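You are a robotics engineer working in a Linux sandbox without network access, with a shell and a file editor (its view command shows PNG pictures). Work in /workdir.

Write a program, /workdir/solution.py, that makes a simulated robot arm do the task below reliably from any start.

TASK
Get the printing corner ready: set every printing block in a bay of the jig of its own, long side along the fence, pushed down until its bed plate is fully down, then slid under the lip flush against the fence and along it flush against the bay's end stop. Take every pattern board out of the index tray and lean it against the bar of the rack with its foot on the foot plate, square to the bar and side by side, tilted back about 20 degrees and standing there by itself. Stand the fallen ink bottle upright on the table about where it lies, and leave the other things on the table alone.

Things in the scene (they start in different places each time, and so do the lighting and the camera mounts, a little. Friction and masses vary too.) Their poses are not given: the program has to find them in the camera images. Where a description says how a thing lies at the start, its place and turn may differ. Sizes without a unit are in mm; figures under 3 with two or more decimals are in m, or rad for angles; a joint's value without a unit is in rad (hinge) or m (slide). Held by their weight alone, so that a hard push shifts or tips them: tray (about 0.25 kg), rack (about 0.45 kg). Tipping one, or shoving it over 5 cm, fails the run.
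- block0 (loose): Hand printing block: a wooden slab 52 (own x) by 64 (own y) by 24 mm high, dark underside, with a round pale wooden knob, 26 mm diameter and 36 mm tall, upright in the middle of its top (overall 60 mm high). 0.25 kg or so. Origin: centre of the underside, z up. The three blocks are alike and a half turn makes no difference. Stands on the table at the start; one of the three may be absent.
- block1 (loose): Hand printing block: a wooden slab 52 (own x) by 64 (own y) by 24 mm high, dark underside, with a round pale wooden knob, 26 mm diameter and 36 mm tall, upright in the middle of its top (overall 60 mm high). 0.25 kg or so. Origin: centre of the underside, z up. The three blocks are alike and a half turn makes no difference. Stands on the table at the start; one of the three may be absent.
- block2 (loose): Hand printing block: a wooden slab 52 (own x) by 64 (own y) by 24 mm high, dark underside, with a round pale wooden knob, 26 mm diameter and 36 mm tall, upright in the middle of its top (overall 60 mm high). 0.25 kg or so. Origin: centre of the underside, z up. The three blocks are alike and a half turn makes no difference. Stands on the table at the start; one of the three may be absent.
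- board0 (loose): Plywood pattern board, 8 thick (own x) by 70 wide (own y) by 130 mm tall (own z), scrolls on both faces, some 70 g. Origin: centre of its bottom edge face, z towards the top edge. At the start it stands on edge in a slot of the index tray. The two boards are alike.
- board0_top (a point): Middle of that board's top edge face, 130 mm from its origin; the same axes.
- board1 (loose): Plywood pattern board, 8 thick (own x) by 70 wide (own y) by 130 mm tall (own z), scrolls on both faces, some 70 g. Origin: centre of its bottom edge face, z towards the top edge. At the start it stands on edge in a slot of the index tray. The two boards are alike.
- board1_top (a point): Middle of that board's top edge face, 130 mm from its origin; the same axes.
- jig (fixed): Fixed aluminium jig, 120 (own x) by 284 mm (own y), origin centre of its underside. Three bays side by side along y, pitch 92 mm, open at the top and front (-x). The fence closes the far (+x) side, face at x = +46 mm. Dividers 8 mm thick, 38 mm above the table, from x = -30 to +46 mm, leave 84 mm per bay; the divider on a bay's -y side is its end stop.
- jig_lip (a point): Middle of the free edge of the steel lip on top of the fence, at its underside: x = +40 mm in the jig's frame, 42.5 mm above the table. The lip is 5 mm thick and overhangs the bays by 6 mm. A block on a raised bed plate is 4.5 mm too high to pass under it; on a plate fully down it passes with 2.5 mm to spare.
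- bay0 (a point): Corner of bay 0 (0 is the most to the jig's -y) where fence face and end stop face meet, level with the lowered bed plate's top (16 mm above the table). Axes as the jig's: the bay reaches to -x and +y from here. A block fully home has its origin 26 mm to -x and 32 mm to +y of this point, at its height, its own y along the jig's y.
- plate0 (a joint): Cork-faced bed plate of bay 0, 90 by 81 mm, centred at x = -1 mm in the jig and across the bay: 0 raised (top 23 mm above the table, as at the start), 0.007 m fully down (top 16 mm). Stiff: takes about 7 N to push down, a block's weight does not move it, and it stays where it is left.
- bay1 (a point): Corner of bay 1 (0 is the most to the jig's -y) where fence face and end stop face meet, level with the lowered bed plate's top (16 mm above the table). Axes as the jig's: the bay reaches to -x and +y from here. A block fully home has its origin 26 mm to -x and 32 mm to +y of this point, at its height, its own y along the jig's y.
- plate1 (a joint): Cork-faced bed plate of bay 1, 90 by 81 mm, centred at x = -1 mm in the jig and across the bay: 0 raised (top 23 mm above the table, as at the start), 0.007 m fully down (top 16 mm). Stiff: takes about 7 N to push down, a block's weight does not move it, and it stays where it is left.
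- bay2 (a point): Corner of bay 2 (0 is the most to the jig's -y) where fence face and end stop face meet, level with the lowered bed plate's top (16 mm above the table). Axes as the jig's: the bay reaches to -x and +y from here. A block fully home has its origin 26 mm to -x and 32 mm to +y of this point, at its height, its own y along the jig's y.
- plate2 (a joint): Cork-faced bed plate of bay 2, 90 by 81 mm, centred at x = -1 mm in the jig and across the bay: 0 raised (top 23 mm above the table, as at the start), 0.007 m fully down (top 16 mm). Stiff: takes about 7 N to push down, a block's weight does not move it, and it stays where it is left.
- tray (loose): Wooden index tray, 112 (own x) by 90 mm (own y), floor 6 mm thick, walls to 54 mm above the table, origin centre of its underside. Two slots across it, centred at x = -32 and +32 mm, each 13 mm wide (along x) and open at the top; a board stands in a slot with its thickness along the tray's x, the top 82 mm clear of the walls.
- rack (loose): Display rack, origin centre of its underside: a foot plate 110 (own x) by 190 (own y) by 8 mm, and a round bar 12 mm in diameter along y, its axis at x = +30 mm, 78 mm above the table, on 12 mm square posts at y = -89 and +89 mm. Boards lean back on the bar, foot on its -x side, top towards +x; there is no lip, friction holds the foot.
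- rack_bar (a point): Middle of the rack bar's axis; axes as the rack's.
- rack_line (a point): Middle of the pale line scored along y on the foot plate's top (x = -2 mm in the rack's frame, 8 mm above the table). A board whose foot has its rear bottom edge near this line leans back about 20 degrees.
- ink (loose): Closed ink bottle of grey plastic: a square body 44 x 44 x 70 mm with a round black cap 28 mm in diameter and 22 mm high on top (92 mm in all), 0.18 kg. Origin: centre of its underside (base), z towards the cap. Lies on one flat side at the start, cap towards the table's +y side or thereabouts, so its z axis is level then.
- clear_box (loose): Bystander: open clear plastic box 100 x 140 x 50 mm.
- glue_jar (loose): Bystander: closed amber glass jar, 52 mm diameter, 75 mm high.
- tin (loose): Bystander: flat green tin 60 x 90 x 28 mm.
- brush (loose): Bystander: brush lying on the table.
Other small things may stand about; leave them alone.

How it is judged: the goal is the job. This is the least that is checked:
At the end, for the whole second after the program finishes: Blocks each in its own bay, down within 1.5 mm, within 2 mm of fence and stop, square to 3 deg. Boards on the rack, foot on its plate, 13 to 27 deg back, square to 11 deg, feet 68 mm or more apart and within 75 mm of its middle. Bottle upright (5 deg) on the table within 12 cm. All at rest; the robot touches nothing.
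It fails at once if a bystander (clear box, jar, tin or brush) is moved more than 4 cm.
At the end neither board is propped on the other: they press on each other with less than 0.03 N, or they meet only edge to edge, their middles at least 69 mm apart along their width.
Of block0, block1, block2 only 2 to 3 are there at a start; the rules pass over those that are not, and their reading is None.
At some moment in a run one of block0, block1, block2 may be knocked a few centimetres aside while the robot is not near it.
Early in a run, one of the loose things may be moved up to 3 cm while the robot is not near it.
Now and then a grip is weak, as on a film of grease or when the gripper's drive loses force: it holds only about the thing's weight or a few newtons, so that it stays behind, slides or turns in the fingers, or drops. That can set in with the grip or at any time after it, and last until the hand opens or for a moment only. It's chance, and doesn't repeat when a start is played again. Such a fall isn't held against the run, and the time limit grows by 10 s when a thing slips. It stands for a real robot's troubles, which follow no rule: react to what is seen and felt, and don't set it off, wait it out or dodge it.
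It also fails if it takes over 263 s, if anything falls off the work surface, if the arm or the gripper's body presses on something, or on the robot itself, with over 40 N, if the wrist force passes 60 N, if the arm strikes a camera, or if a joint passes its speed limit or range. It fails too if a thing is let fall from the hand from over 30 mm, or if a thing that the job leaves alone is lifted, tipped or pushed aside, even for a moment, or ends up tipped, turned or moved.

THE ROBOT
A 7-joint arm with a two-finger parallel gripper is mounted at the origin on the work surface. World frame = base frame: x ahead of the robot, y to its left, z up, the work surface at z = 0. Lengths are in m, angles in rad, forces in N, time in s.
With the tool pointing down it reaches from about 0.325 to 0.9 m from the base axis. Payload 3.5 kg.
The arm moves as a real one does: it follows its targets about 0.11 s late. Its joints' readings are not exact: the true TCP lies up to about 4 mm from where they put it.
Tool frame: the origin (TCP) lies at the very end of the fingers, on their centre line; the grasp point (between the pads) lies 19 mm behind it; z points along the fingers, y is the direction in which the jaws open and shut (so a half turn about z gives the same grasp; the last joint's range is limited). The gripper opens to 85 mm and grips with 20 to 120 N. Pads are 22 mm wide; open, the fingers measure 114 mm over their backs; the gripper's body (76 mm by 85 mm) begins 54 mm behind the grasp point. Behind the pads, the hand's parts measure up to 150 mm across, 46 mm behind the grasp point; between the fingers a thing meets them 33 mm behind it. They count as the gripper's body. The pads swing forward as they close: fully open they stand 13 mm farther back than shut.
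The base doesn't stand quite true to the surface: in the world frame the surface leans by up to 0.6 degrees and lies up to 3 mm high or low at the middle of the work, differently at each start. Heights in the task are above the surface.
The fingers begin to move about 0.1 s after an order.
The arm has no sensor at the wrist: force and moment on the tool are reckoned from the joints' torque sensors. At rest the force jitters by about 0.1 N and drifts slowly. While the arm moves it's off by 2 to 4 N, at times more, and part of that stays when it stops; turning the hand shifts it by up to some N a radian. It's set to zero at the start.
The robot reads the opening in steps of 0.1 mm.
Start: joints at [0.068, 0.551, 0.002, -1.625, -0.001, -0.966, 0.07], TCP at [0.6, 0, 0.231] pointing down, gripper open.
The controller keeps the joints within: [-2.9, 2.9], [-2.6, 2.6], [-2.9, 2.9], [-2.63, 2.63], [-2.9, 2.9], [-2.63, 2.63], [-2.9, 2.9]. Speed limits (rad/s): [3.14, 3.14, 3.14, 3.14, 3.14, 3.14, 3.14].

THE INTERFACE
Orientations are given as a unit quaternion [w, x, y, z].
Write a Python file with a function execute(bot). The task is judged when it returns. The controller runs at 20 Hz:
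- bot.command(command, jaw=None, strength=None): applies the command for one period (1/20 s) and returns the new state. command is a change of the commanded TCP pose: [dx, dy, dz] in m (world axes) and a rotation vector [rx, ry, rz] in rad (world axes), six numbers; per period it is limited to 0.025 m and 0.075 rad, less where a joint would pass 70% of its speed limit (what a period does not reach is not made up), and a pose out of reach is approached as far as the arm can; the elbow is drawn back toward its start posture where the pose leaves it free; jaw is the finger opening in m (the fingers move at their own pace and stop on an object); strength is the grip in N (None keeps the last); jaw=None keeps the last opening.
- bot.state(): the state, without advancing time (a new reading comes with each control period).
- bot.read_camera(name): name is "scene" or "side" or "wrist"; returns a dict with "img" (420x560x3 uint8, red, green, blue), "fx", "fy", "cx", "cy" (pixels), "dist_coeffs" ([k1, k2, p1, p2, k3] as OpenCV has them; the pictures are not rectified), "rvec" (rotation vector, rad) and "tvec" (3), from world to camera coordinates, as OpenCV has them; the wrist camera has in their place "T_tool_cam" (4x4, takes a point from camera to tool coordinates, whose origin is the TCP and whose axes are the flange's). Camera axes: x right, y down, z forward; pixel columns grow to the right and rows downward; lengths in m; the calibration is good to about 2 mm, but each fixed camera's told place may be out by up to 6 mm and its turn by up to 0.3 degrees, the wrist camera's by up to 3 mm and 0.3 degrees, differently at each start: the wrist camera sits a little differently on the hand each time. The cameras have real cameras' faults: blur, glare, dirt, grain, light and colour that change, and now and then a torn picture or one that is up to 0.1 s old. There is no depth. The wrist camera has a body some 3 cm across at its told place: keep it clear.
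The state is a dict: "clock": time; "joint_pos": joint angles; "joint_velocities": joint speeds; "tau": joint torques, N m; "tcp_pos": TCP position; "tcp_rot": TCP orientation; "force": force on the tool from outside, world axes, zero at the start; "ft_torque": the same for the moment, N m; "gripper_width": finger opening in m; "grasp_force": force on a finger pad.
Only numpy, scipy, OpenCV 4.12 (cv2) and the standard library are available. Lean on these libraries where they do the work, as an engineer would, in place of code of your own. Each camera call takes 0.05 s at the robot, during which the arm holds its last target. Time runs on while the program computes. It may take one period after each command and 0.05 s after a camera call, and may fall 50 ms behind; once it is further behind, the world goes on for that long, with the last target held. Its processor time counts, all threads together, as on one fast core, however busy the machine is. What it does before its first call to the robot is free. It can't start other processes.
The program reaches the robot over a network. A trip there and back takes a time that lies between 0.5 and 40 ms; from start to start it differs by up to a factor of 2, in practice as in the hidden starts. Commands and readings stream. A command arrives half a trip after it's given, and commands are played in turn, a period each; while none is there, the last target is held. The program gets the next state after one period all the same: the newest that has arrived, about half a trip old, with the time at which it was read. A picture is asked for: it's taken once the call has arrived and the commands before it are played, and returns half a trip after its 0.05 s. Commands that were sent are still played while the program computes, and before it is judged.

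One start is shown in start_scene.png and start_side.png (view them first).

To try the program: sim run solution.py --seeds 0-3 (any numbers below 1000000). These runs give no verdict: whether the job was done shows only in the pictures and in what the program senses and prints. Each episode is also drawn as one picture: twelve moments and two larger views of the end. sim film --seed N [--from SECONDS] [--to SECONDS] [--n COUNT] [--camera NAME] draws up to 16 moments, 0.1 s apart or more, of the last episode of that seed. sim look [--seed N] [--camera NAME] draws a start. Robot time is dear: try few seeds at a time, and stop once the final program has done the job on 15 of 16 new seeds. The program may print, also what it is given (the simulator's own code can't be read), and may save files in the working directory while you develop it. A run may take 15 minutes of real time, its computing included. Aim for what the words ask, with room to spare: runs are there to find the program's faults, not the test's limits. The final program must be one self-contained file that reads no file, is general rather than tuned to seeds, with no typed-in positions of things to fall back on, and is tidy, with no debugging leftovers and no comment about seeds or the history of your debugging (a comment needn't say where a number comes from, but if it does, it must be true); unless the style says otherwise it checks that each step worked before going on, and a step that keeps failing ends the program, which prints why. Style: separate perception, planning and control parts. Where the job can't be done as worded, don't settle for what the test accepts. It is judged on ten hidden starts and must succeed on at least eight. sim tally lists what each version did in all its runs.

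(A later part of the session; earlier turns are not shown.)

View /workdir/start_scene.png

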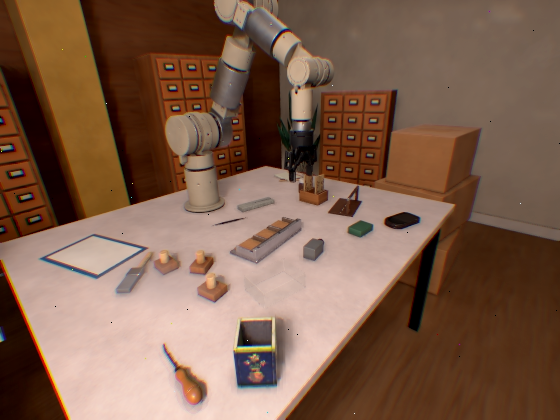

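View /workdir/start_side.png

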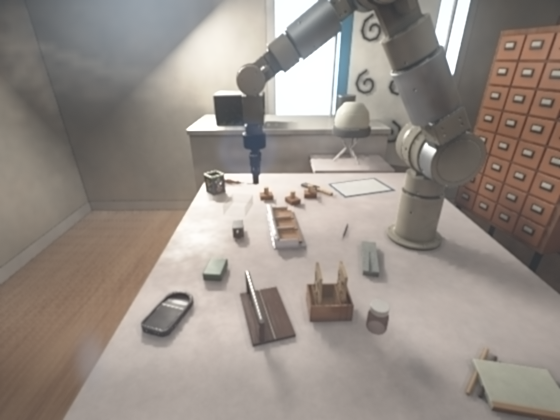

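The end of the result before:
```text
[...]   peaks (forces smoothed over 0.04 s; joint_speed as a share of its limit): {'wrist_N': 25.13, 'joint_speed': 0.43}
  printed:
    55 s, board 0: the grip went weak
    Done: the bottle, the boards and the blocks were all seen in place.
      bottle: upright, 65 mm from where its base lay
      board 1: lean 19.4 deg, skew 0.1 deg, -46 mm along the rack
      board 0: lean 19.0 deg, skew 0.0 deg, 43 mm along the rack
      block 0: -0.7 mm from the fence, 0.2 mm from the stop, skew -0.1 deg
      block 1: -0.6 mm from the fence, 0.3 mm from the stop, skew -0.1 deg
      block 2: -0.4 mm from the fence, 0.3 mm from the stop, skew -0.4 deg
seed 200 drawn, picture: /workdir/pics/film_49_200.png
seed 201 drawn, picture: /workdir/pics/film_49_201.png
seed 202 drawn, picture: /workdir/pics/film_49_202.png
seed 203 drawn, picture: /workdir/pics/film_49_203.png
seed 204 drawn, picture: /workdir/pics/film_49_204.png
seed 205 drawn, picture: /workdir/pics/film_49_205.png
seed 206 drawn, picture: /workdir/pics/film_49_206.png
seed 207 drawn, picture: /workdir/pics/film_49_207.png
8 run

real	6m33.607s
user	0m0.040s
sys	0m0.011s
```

```bash
cd /workdir; sim run solution.py --seeds 208-215 | tee final2.txt | grep -v drawn; python3 -c "
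import cv2,glob,numpy as np
for k,r in enumerate((range(200,208),range(208,216))):
    T=[]
    for s in r:
        im=cv2.imread(glob.glob('pics/film_*_%d.png'%s)[0]); a=im[70:225,:260]; b=im[520:675,900:1160]
        t=cv2.resize(np.hstack([a,b,cv2.convertScaleAbs(cv2.absdiff(a,b),alpha=5)]),None,fx=1.9,fy=1.6,interpolation=cv2.INTER_CUBIC); cv2.putText(t,str(s),(5,20),0,.7,(0,255,0),2); T.append(t)
    cv2.imwrite('e%d.png'%k,np.vstack(T))
"; sim tally | tail -15
```

View /workdir/e0.png

View /workdir/e1.png

```text
seed 208: ran (142.31 s, 10.49 s of it while the program computed)
  peaks (forces smoothed over 0.04 s; joint_speed as a share of its limit): {'wrist_N': 19.66, 'joint_speed': 0.41}
  printed:
    103 s, block 1: it slipped out of the fingers
    Done: the bottle, the boards and the blocks were all seen in place.
      bottle: upright, 67 mm from where its base lay
      board 0: lean 18.9 deg, skew 0.2 deg, 43 mm along the rack
      board 1: lean 19.0 deg, skew -0.2 deg, -45 mm along the rack
      block 0: -0.2 mm from the fence, 0.0 mm from the stop, skew -0.2 deg
      block 1: -0.3 mm from the fence, 0.1 mm from the stop, skew -0.4 deg
seed 209: ran (146.59 s, 10.2 s of it while the program computed)
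  peaks (forces smoothed over 0.04 s; joint_speed as a share of its limit): {'wrist_N': 23.79, 'joint_speed': 0.39}
  printed:
    38 s, board 1: the grip went weak
    62 s, board 0: the grip went weak
    Done: the bottle, the boards and the blocks were all seen in place.
      bottle: upright, 64 mm from where its base lay
      board 1: lean 18.3 deg, skew -0.1 deg, -45 mm along the rack
      board 0: lean 19.0 deg, skew 0.5 deg, 44 mm along the rack
      block 0: -0.6 mm from the fence, 0.0 mm from the stop, skew 0.0 deg
      block 1: -0.3 mm from the fence, -0.0 mm from the stop, skew 0.0 deg
seed 210: ran (132.04 s, 9.6 s of it while the program computed)
  peaks (forces smoothed over 0.04 s; joint_speed as a share of its limit): {'wrist_N': 21.28, 'joint_speed': 0.46}
  printed:
    Done: the bottle, the boards and the blocks were all seen in place.
      bottle: upright, 64 mm from where its base lay
      board 1: lean 18.8 deg, skew -0.0 deg, -44 mm along the rack
      board 0: lean 18.5 deg, skew 0.2 deg, 43 mm along the rack
      block 0: -0.2 mm from the fence, 0.2 mm from the stop, skew -0.2 deg
      block 1: -0.3 mm from the fence, 0.2 mm from the stop, skew -0.5 deg
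seed 211: ran (159.98 s, 9.8 s of it while the program computed)
  peaks (forces smoothed over 0.04 s; joint_speed as a share of its limit): {'wrist_N': 21.81, 'joint_speed': 0.47}
  printed:
    99 s, block 1: the grip went weak
    Done: the bottle, the boards and the blocks were all seen in place.
      bottle: upright, 66 mm from where its base lay
      board 1: lean 18.6 deg, skew -0.0 deg, -45 mm along the rack
      board 0: lean 19.4 deg, skew 0.4 deg, 43 mm along the rack
      block 0: -0.5 mm from the fence, -1.5 mm from the stop, skew -0.2 deg
      block 1: -0.5 mm from the fence, 0.3 mm from the stop, skew -0.6 deg
      block 2: -0.2 mm from the fence, 0.4 mm from the stop, skew -0.5 deg
seed 212: ran (134.16 s, 10.32 s of it while the program computed)
  peaks (forces smoothed over 0.04 s; joint_speed as a share of its limit): {'wrist_N': 24.11, 'joint_speed': 0.49}
  printed:
    Done: the bottle, the boards and the blocks were all seen in place.
      bottle: upright, 73 mm from where its base lay
      board 1: lean 19.9 deg, skew -0.2 deg, -44 mm along the rack
      board 0: lean 19.7 deg, skew 0.3 deg, 43 mm along the rack
      block 0: 0.1 mm from the fence, -0.8 mm from the stop, skew -0.4 deg
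      block 1: 0.1 mm from the fence, 0.4 mm from the stop, skew -0.0 deg
seed 213: ran (169.38 s, 11.42 s of it while the program computed)
  peaks (forces smoothed over 0.04 s; joint_speed as a share of its limit): {'wrist_N': 21.59, 'joint_speed': 0.49}
  printed:
    21 s, the bottle: the grip went weak
    132 s, block 2: the grip went weak
    Done: the bottle, the boards and the blocks were all seen in place.
      bottle: upright, 41 mm from where its base lay
      board 1: lean 18.8 deg, skew -0.2 deg, -45 mm along the rack
      board 0: lean 18.6 deg, skew 0.4 deg, 43 mm along the rack
      block 0: 0.1 mm from the fence, 0.2 mm from the stop, skew -0.0 deg
      block 1: 0.2 mm from the fence, 0.2 mm from the stop, skew 0.1 deg
      block 2: 0.9 mm from the fence, 0.4 mm from the stop, skew -0.3 deg
seed 214: ran (155.34 s, 9.51 s of it while the program computed)
  peaks (forces smoothed over 0.04 s; joint_speed as a share of its limit): {'wrist_N': 20.92, 'joint_speed': 0.46}
  printed:
    Done: the bottle, the boards and the blocks were all seen in place.
      bottle: upright, 45 mm from where its base lay
      board 1: lean 18.7 deg, skew 0.4 deg, 44 mm along the rack
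      board 0: lean 18.8 deg, skew -0.2 deg, -44 mm along the rack
      block 0: -0.1 mm from the fence, -0.5 mm from the stop, skew -0.2 deg
      block 1: -0.2 mm from the fence, 0.2 mm from the stop, skew -0.1 deg
      block 2: 0.6 mm from the fence, 0.5 mm from the stop, skew -0.7 deg
seed 215: ran (166.62 s, 10.07 s of it while the program computed)
  peaks (forces smoothed over 0.04 s; joint_speed as a share of its limit): {'wrist_N': 22.68, 'joint_speed': 0.49}
  printed:
    85 s, block 0: the grip went weak
    Done: the bottle, the boards and the blocks were all seen in place.
      bottle: upright, 66 mm from where its base lay
      board 1: lean 19.0 deg, skew 0.1 deg, -45 mm along the rack
      board 0: lean 19.4 deg, skew 0.1 deg, 43 mm along the rack
      block 0: -0.4 mm from the fence, -0.2 mm from the stop, skew -0.4 deg
      block 1: -0.5 mm from the fence, 0.2 mm from the stop, skew -0.4 deg
      block 2: -0.0 mm from the fence, 0.5 mm from the stop, skew 0.1 deg
8 run
versions 1-1: 1 runs
version 2, p1.py: 1 runs, on seeds 0; peak wrist force 2 N, highest fall 0 mm, largest shift of a thing to be left alone 0 mm
version 3, p2.py: 10 runs, on seeds 1-10; peak wrist force 1 N, highest fall 0 mm, largest shift of a thing to be left alone 0 mm
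version 4, p3.py: 1 runs, on seeds 2; peak wrist force 43 N, highest fall 0 mm, largest shift of a thing to be left alone 0 mm
version 5, dev.py: 1 runs, on seeds 1; peak wrist force 21 N, highest fall 0 mm, largest shift of a thing to be left alone 0 mm
version 6, dev.py: 4 runs, on seeds 2-5; peak wrist force 21 N, highest fall 0 mm, largest shift of a thing to be left alone 2 mm
version 7, dev.py: 4 runs, on seeds 2-5; peak wrist force 46 N, highest fall 0 mm, largest shift of a thing to be left alone 0 mm
version 8, dev.py: 3 runs, on seeds 6-8; peak wrist force 22 N, highest fall 109 mm, largest shift of a thing to be left alone 2 mm
version 9, dev.py: 4 runs, on seeds 9-12; peak wrist force 30 N, highest fall 48 mm, largest shift of a thing to be left alone 1 mm
version 10, dev.py: 4 runs, on seeds 11-14; peak wrist force 60 N, highest fall 63 mm, largest shift of a thing to be left alone 6 mm
version 11, dev.py: 4 runs, on seeds 12-15; peak wrist force 31 N, highest fall 52 mm, largest shift of a thing to be left alone 1 mm
version 12, solution.py: 4 runs, on seeds 100-103; peak wrist force 23 N, highest fall 0 mm, largest shift of a thing to be left alone 0 mm
version 13, solution.py as it stands: 16 runs, on seeds 200-215; peak wrist force 40 N, highest fall 16 mm, largest shift of a thing to be left alone 1 mm
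```

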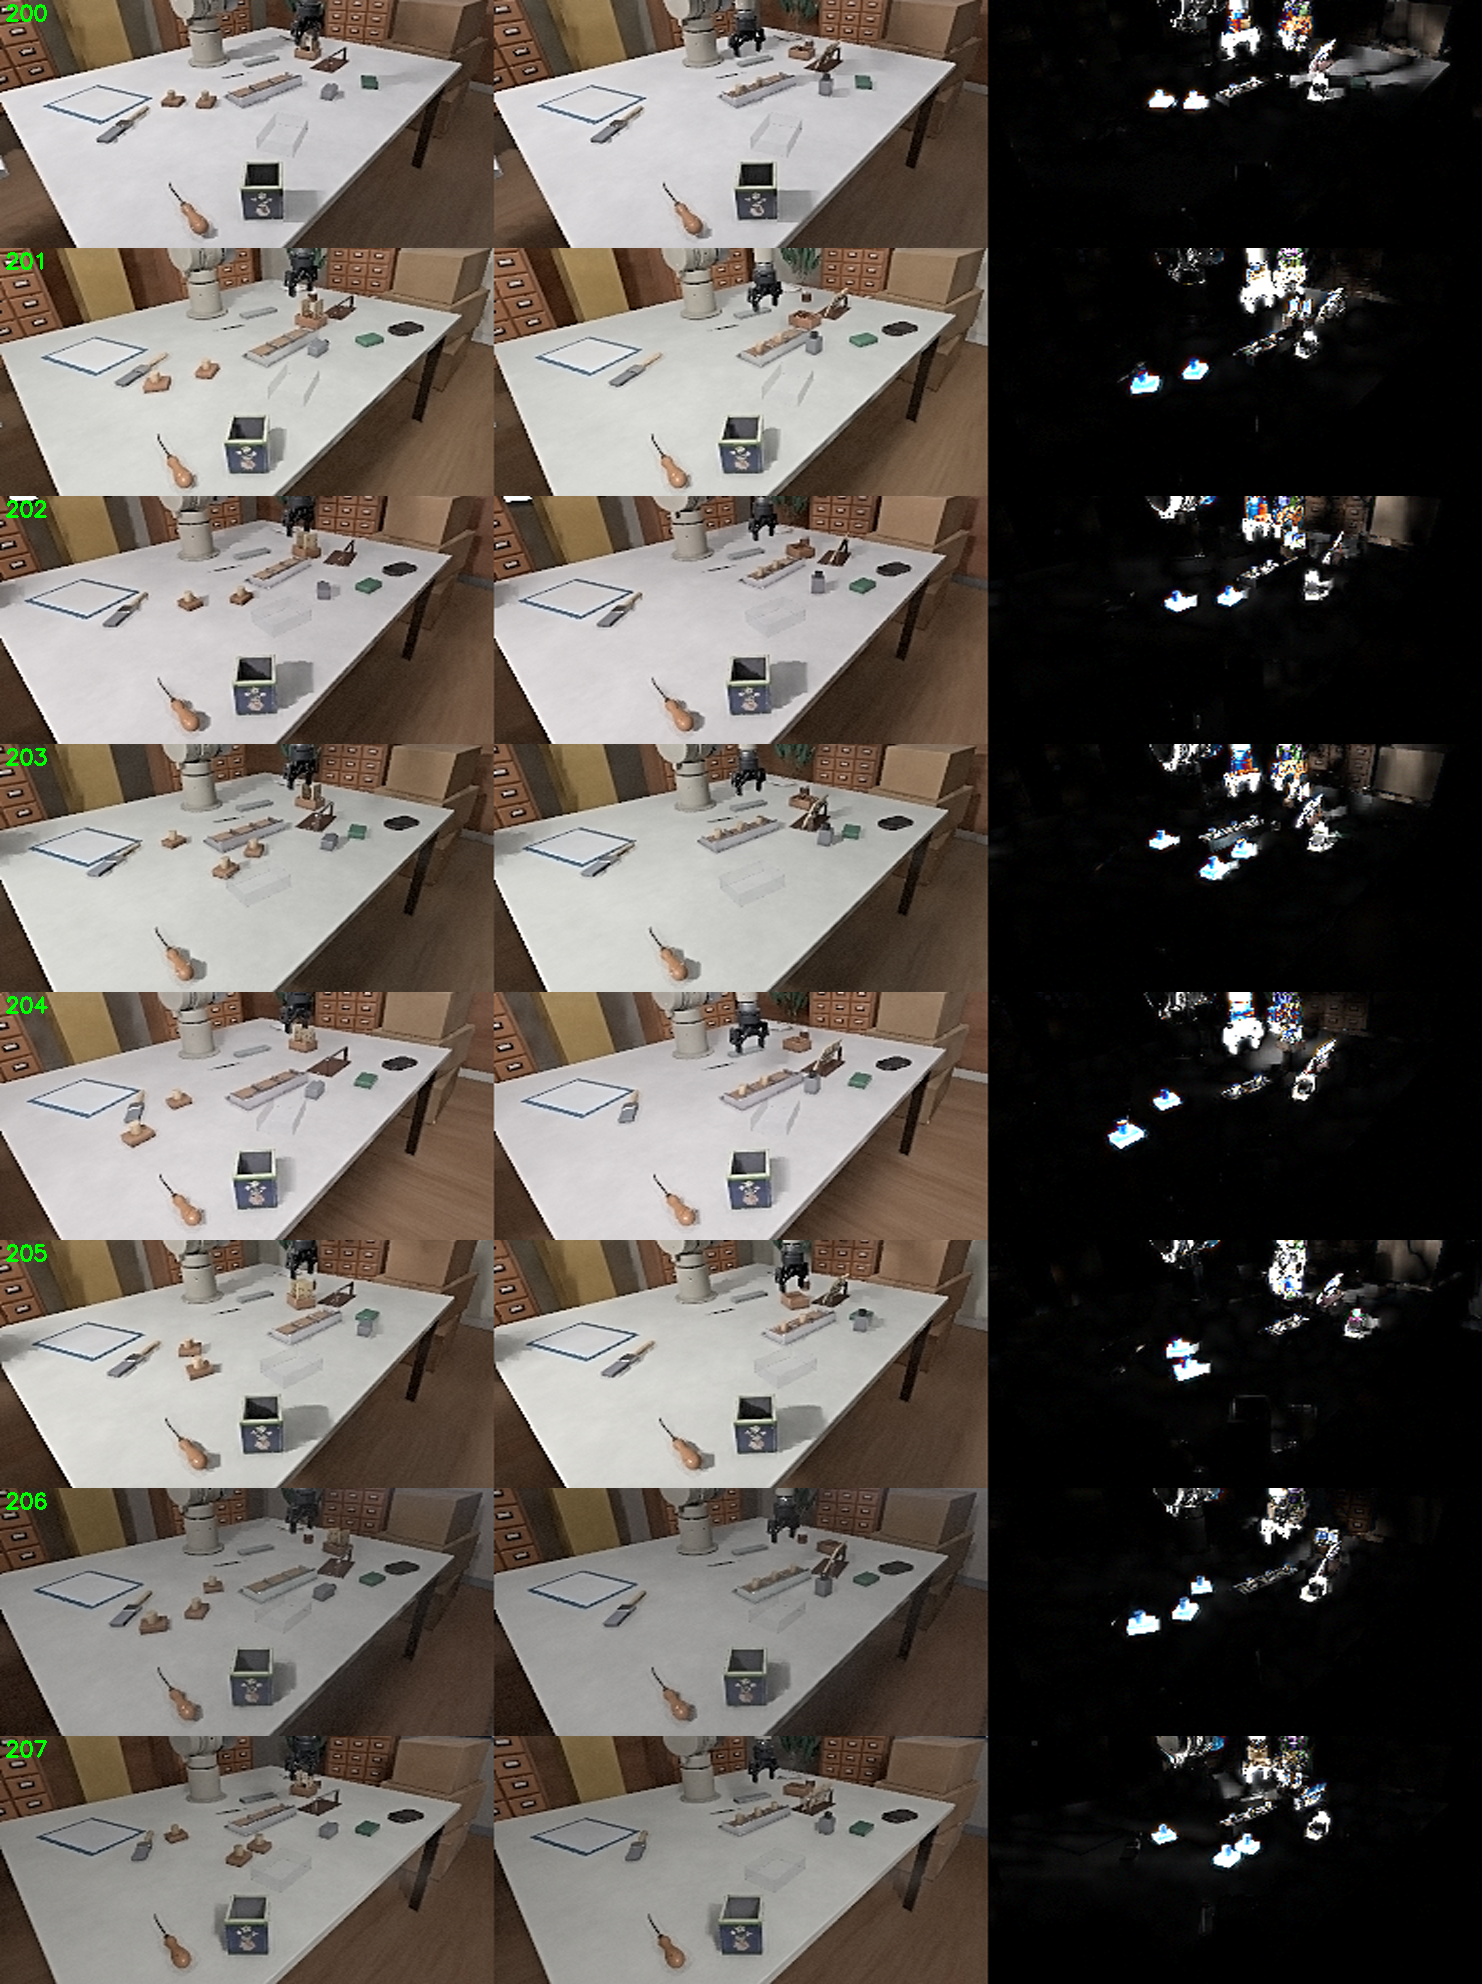

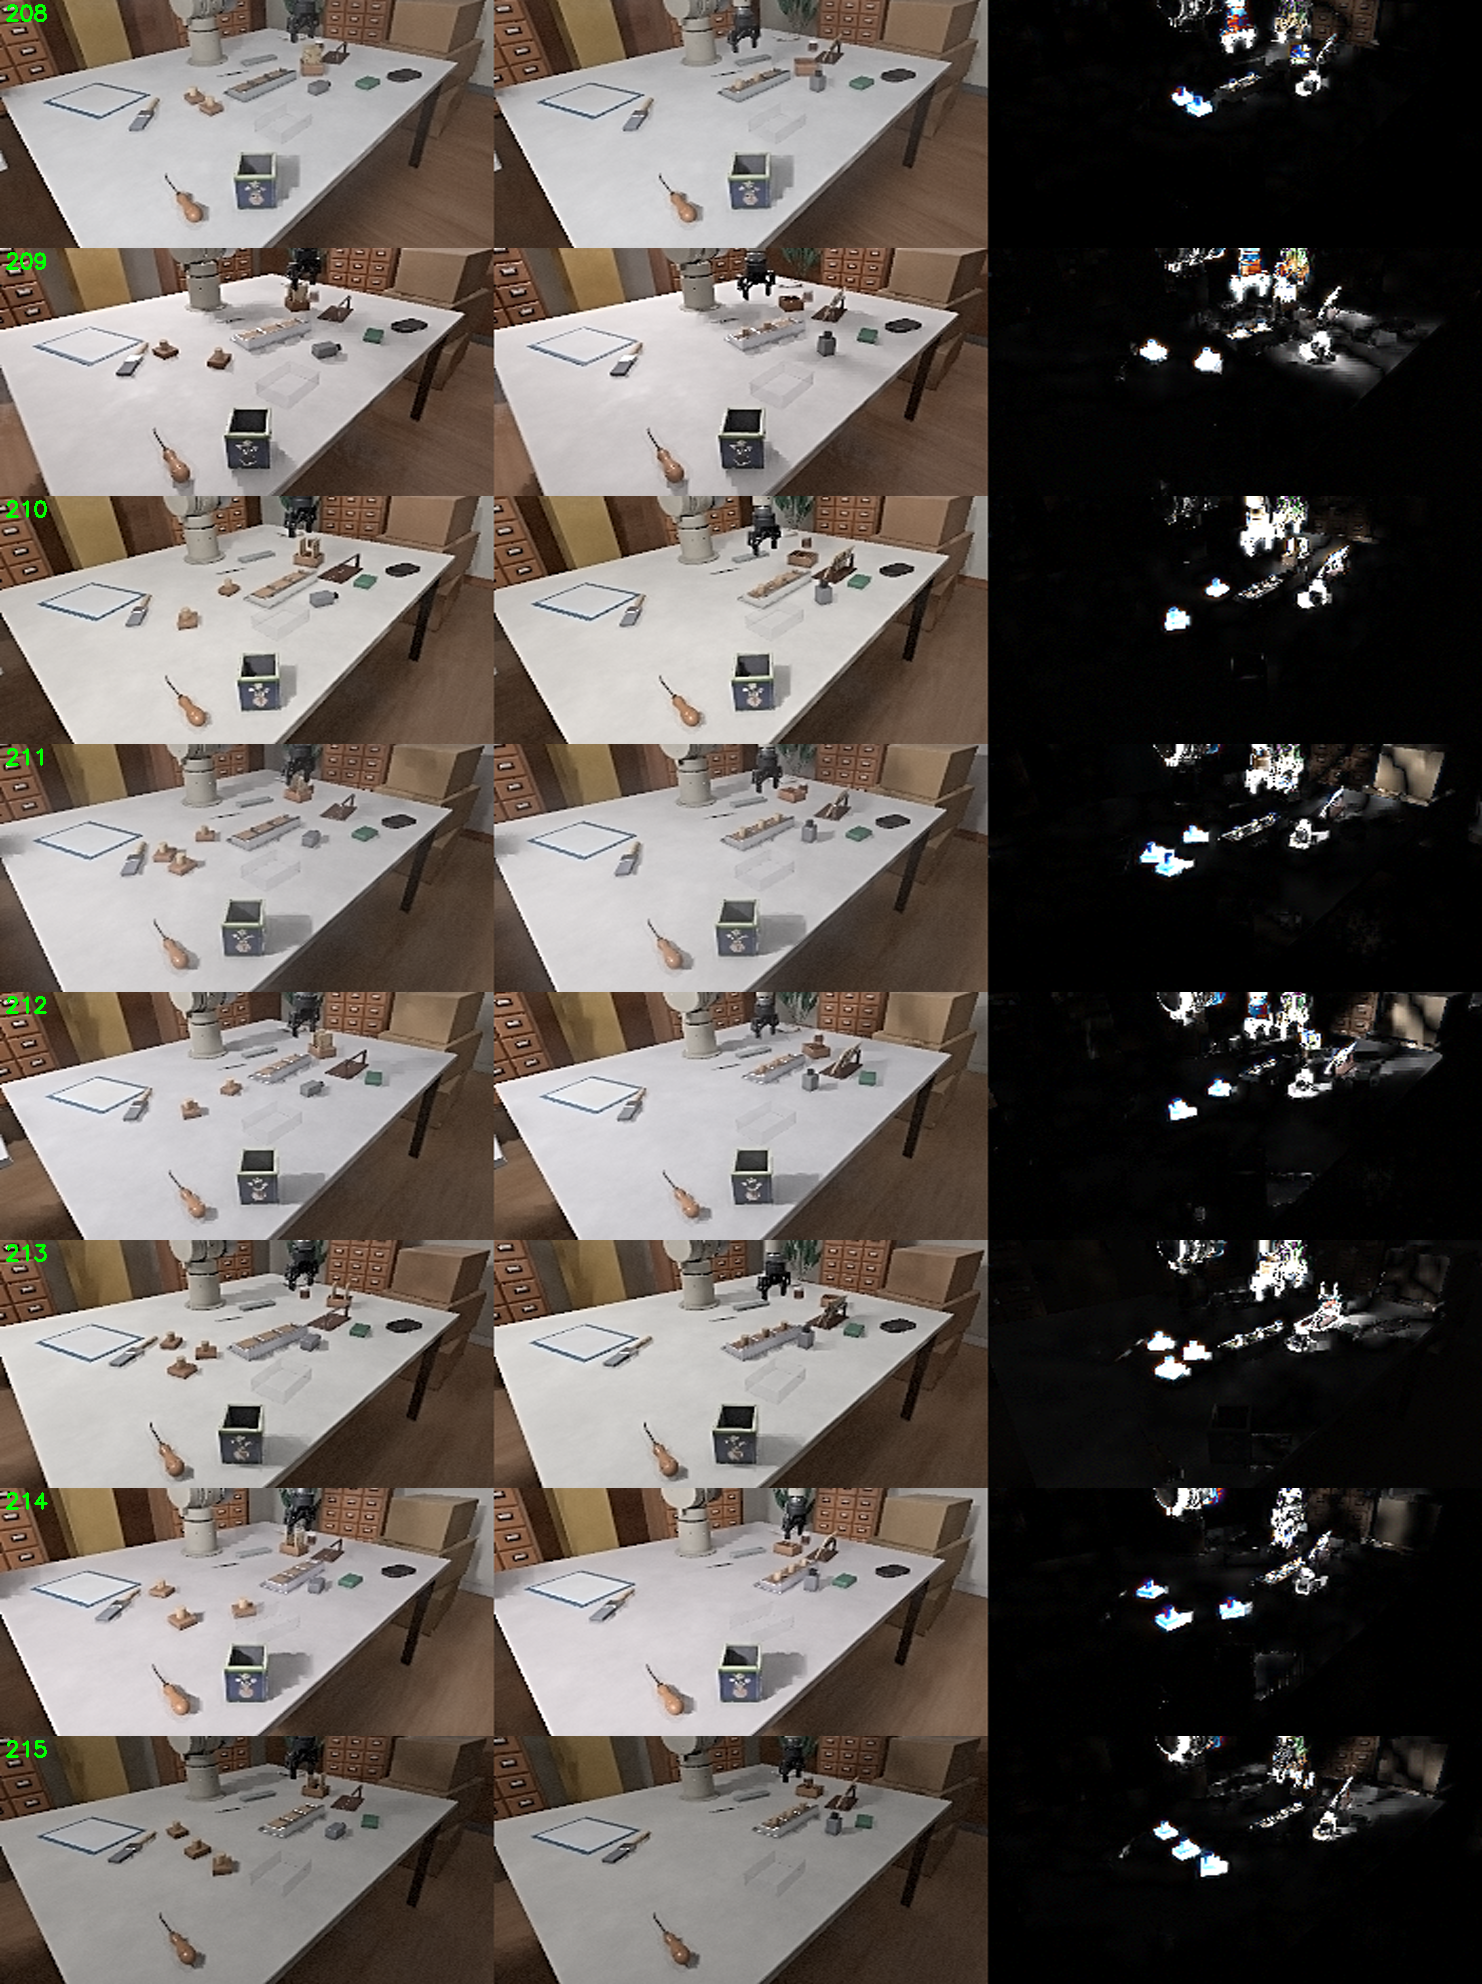

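```bash
cd /workdir; grep -niE 'seed|trace|pickle|open\(|debug|todo' solution.py; awk 'length>120' solution.py; python3 - <<'E'
import ast,re
s=open('solution.py').read();t=ast.parse(s)
N={n.name for n in ast.walk(t) if isinstance(n,(ast.FunctionDef,ast.ClassDef))}|{n.id for n in ast.walk(t) if isinstance(n,ast.Name)}|{a.name for n in ast.walk(t) if isinstance(n,ast.ImportFrom) for a in n.names}
print('used once:',[n for n in N if len(re.findall(r'\b%s\b'%n,s))==1 and n not in dir(__builtins__)])
E
sim tally | tail -1
```

```text
used once: ['execute']
version 13, solution.py as it stands: 16 runs, on seeds 200-215; peak wrist force 40 N, highest fall 16 mm, largest shift of a thing to be left alone 1 mm
```

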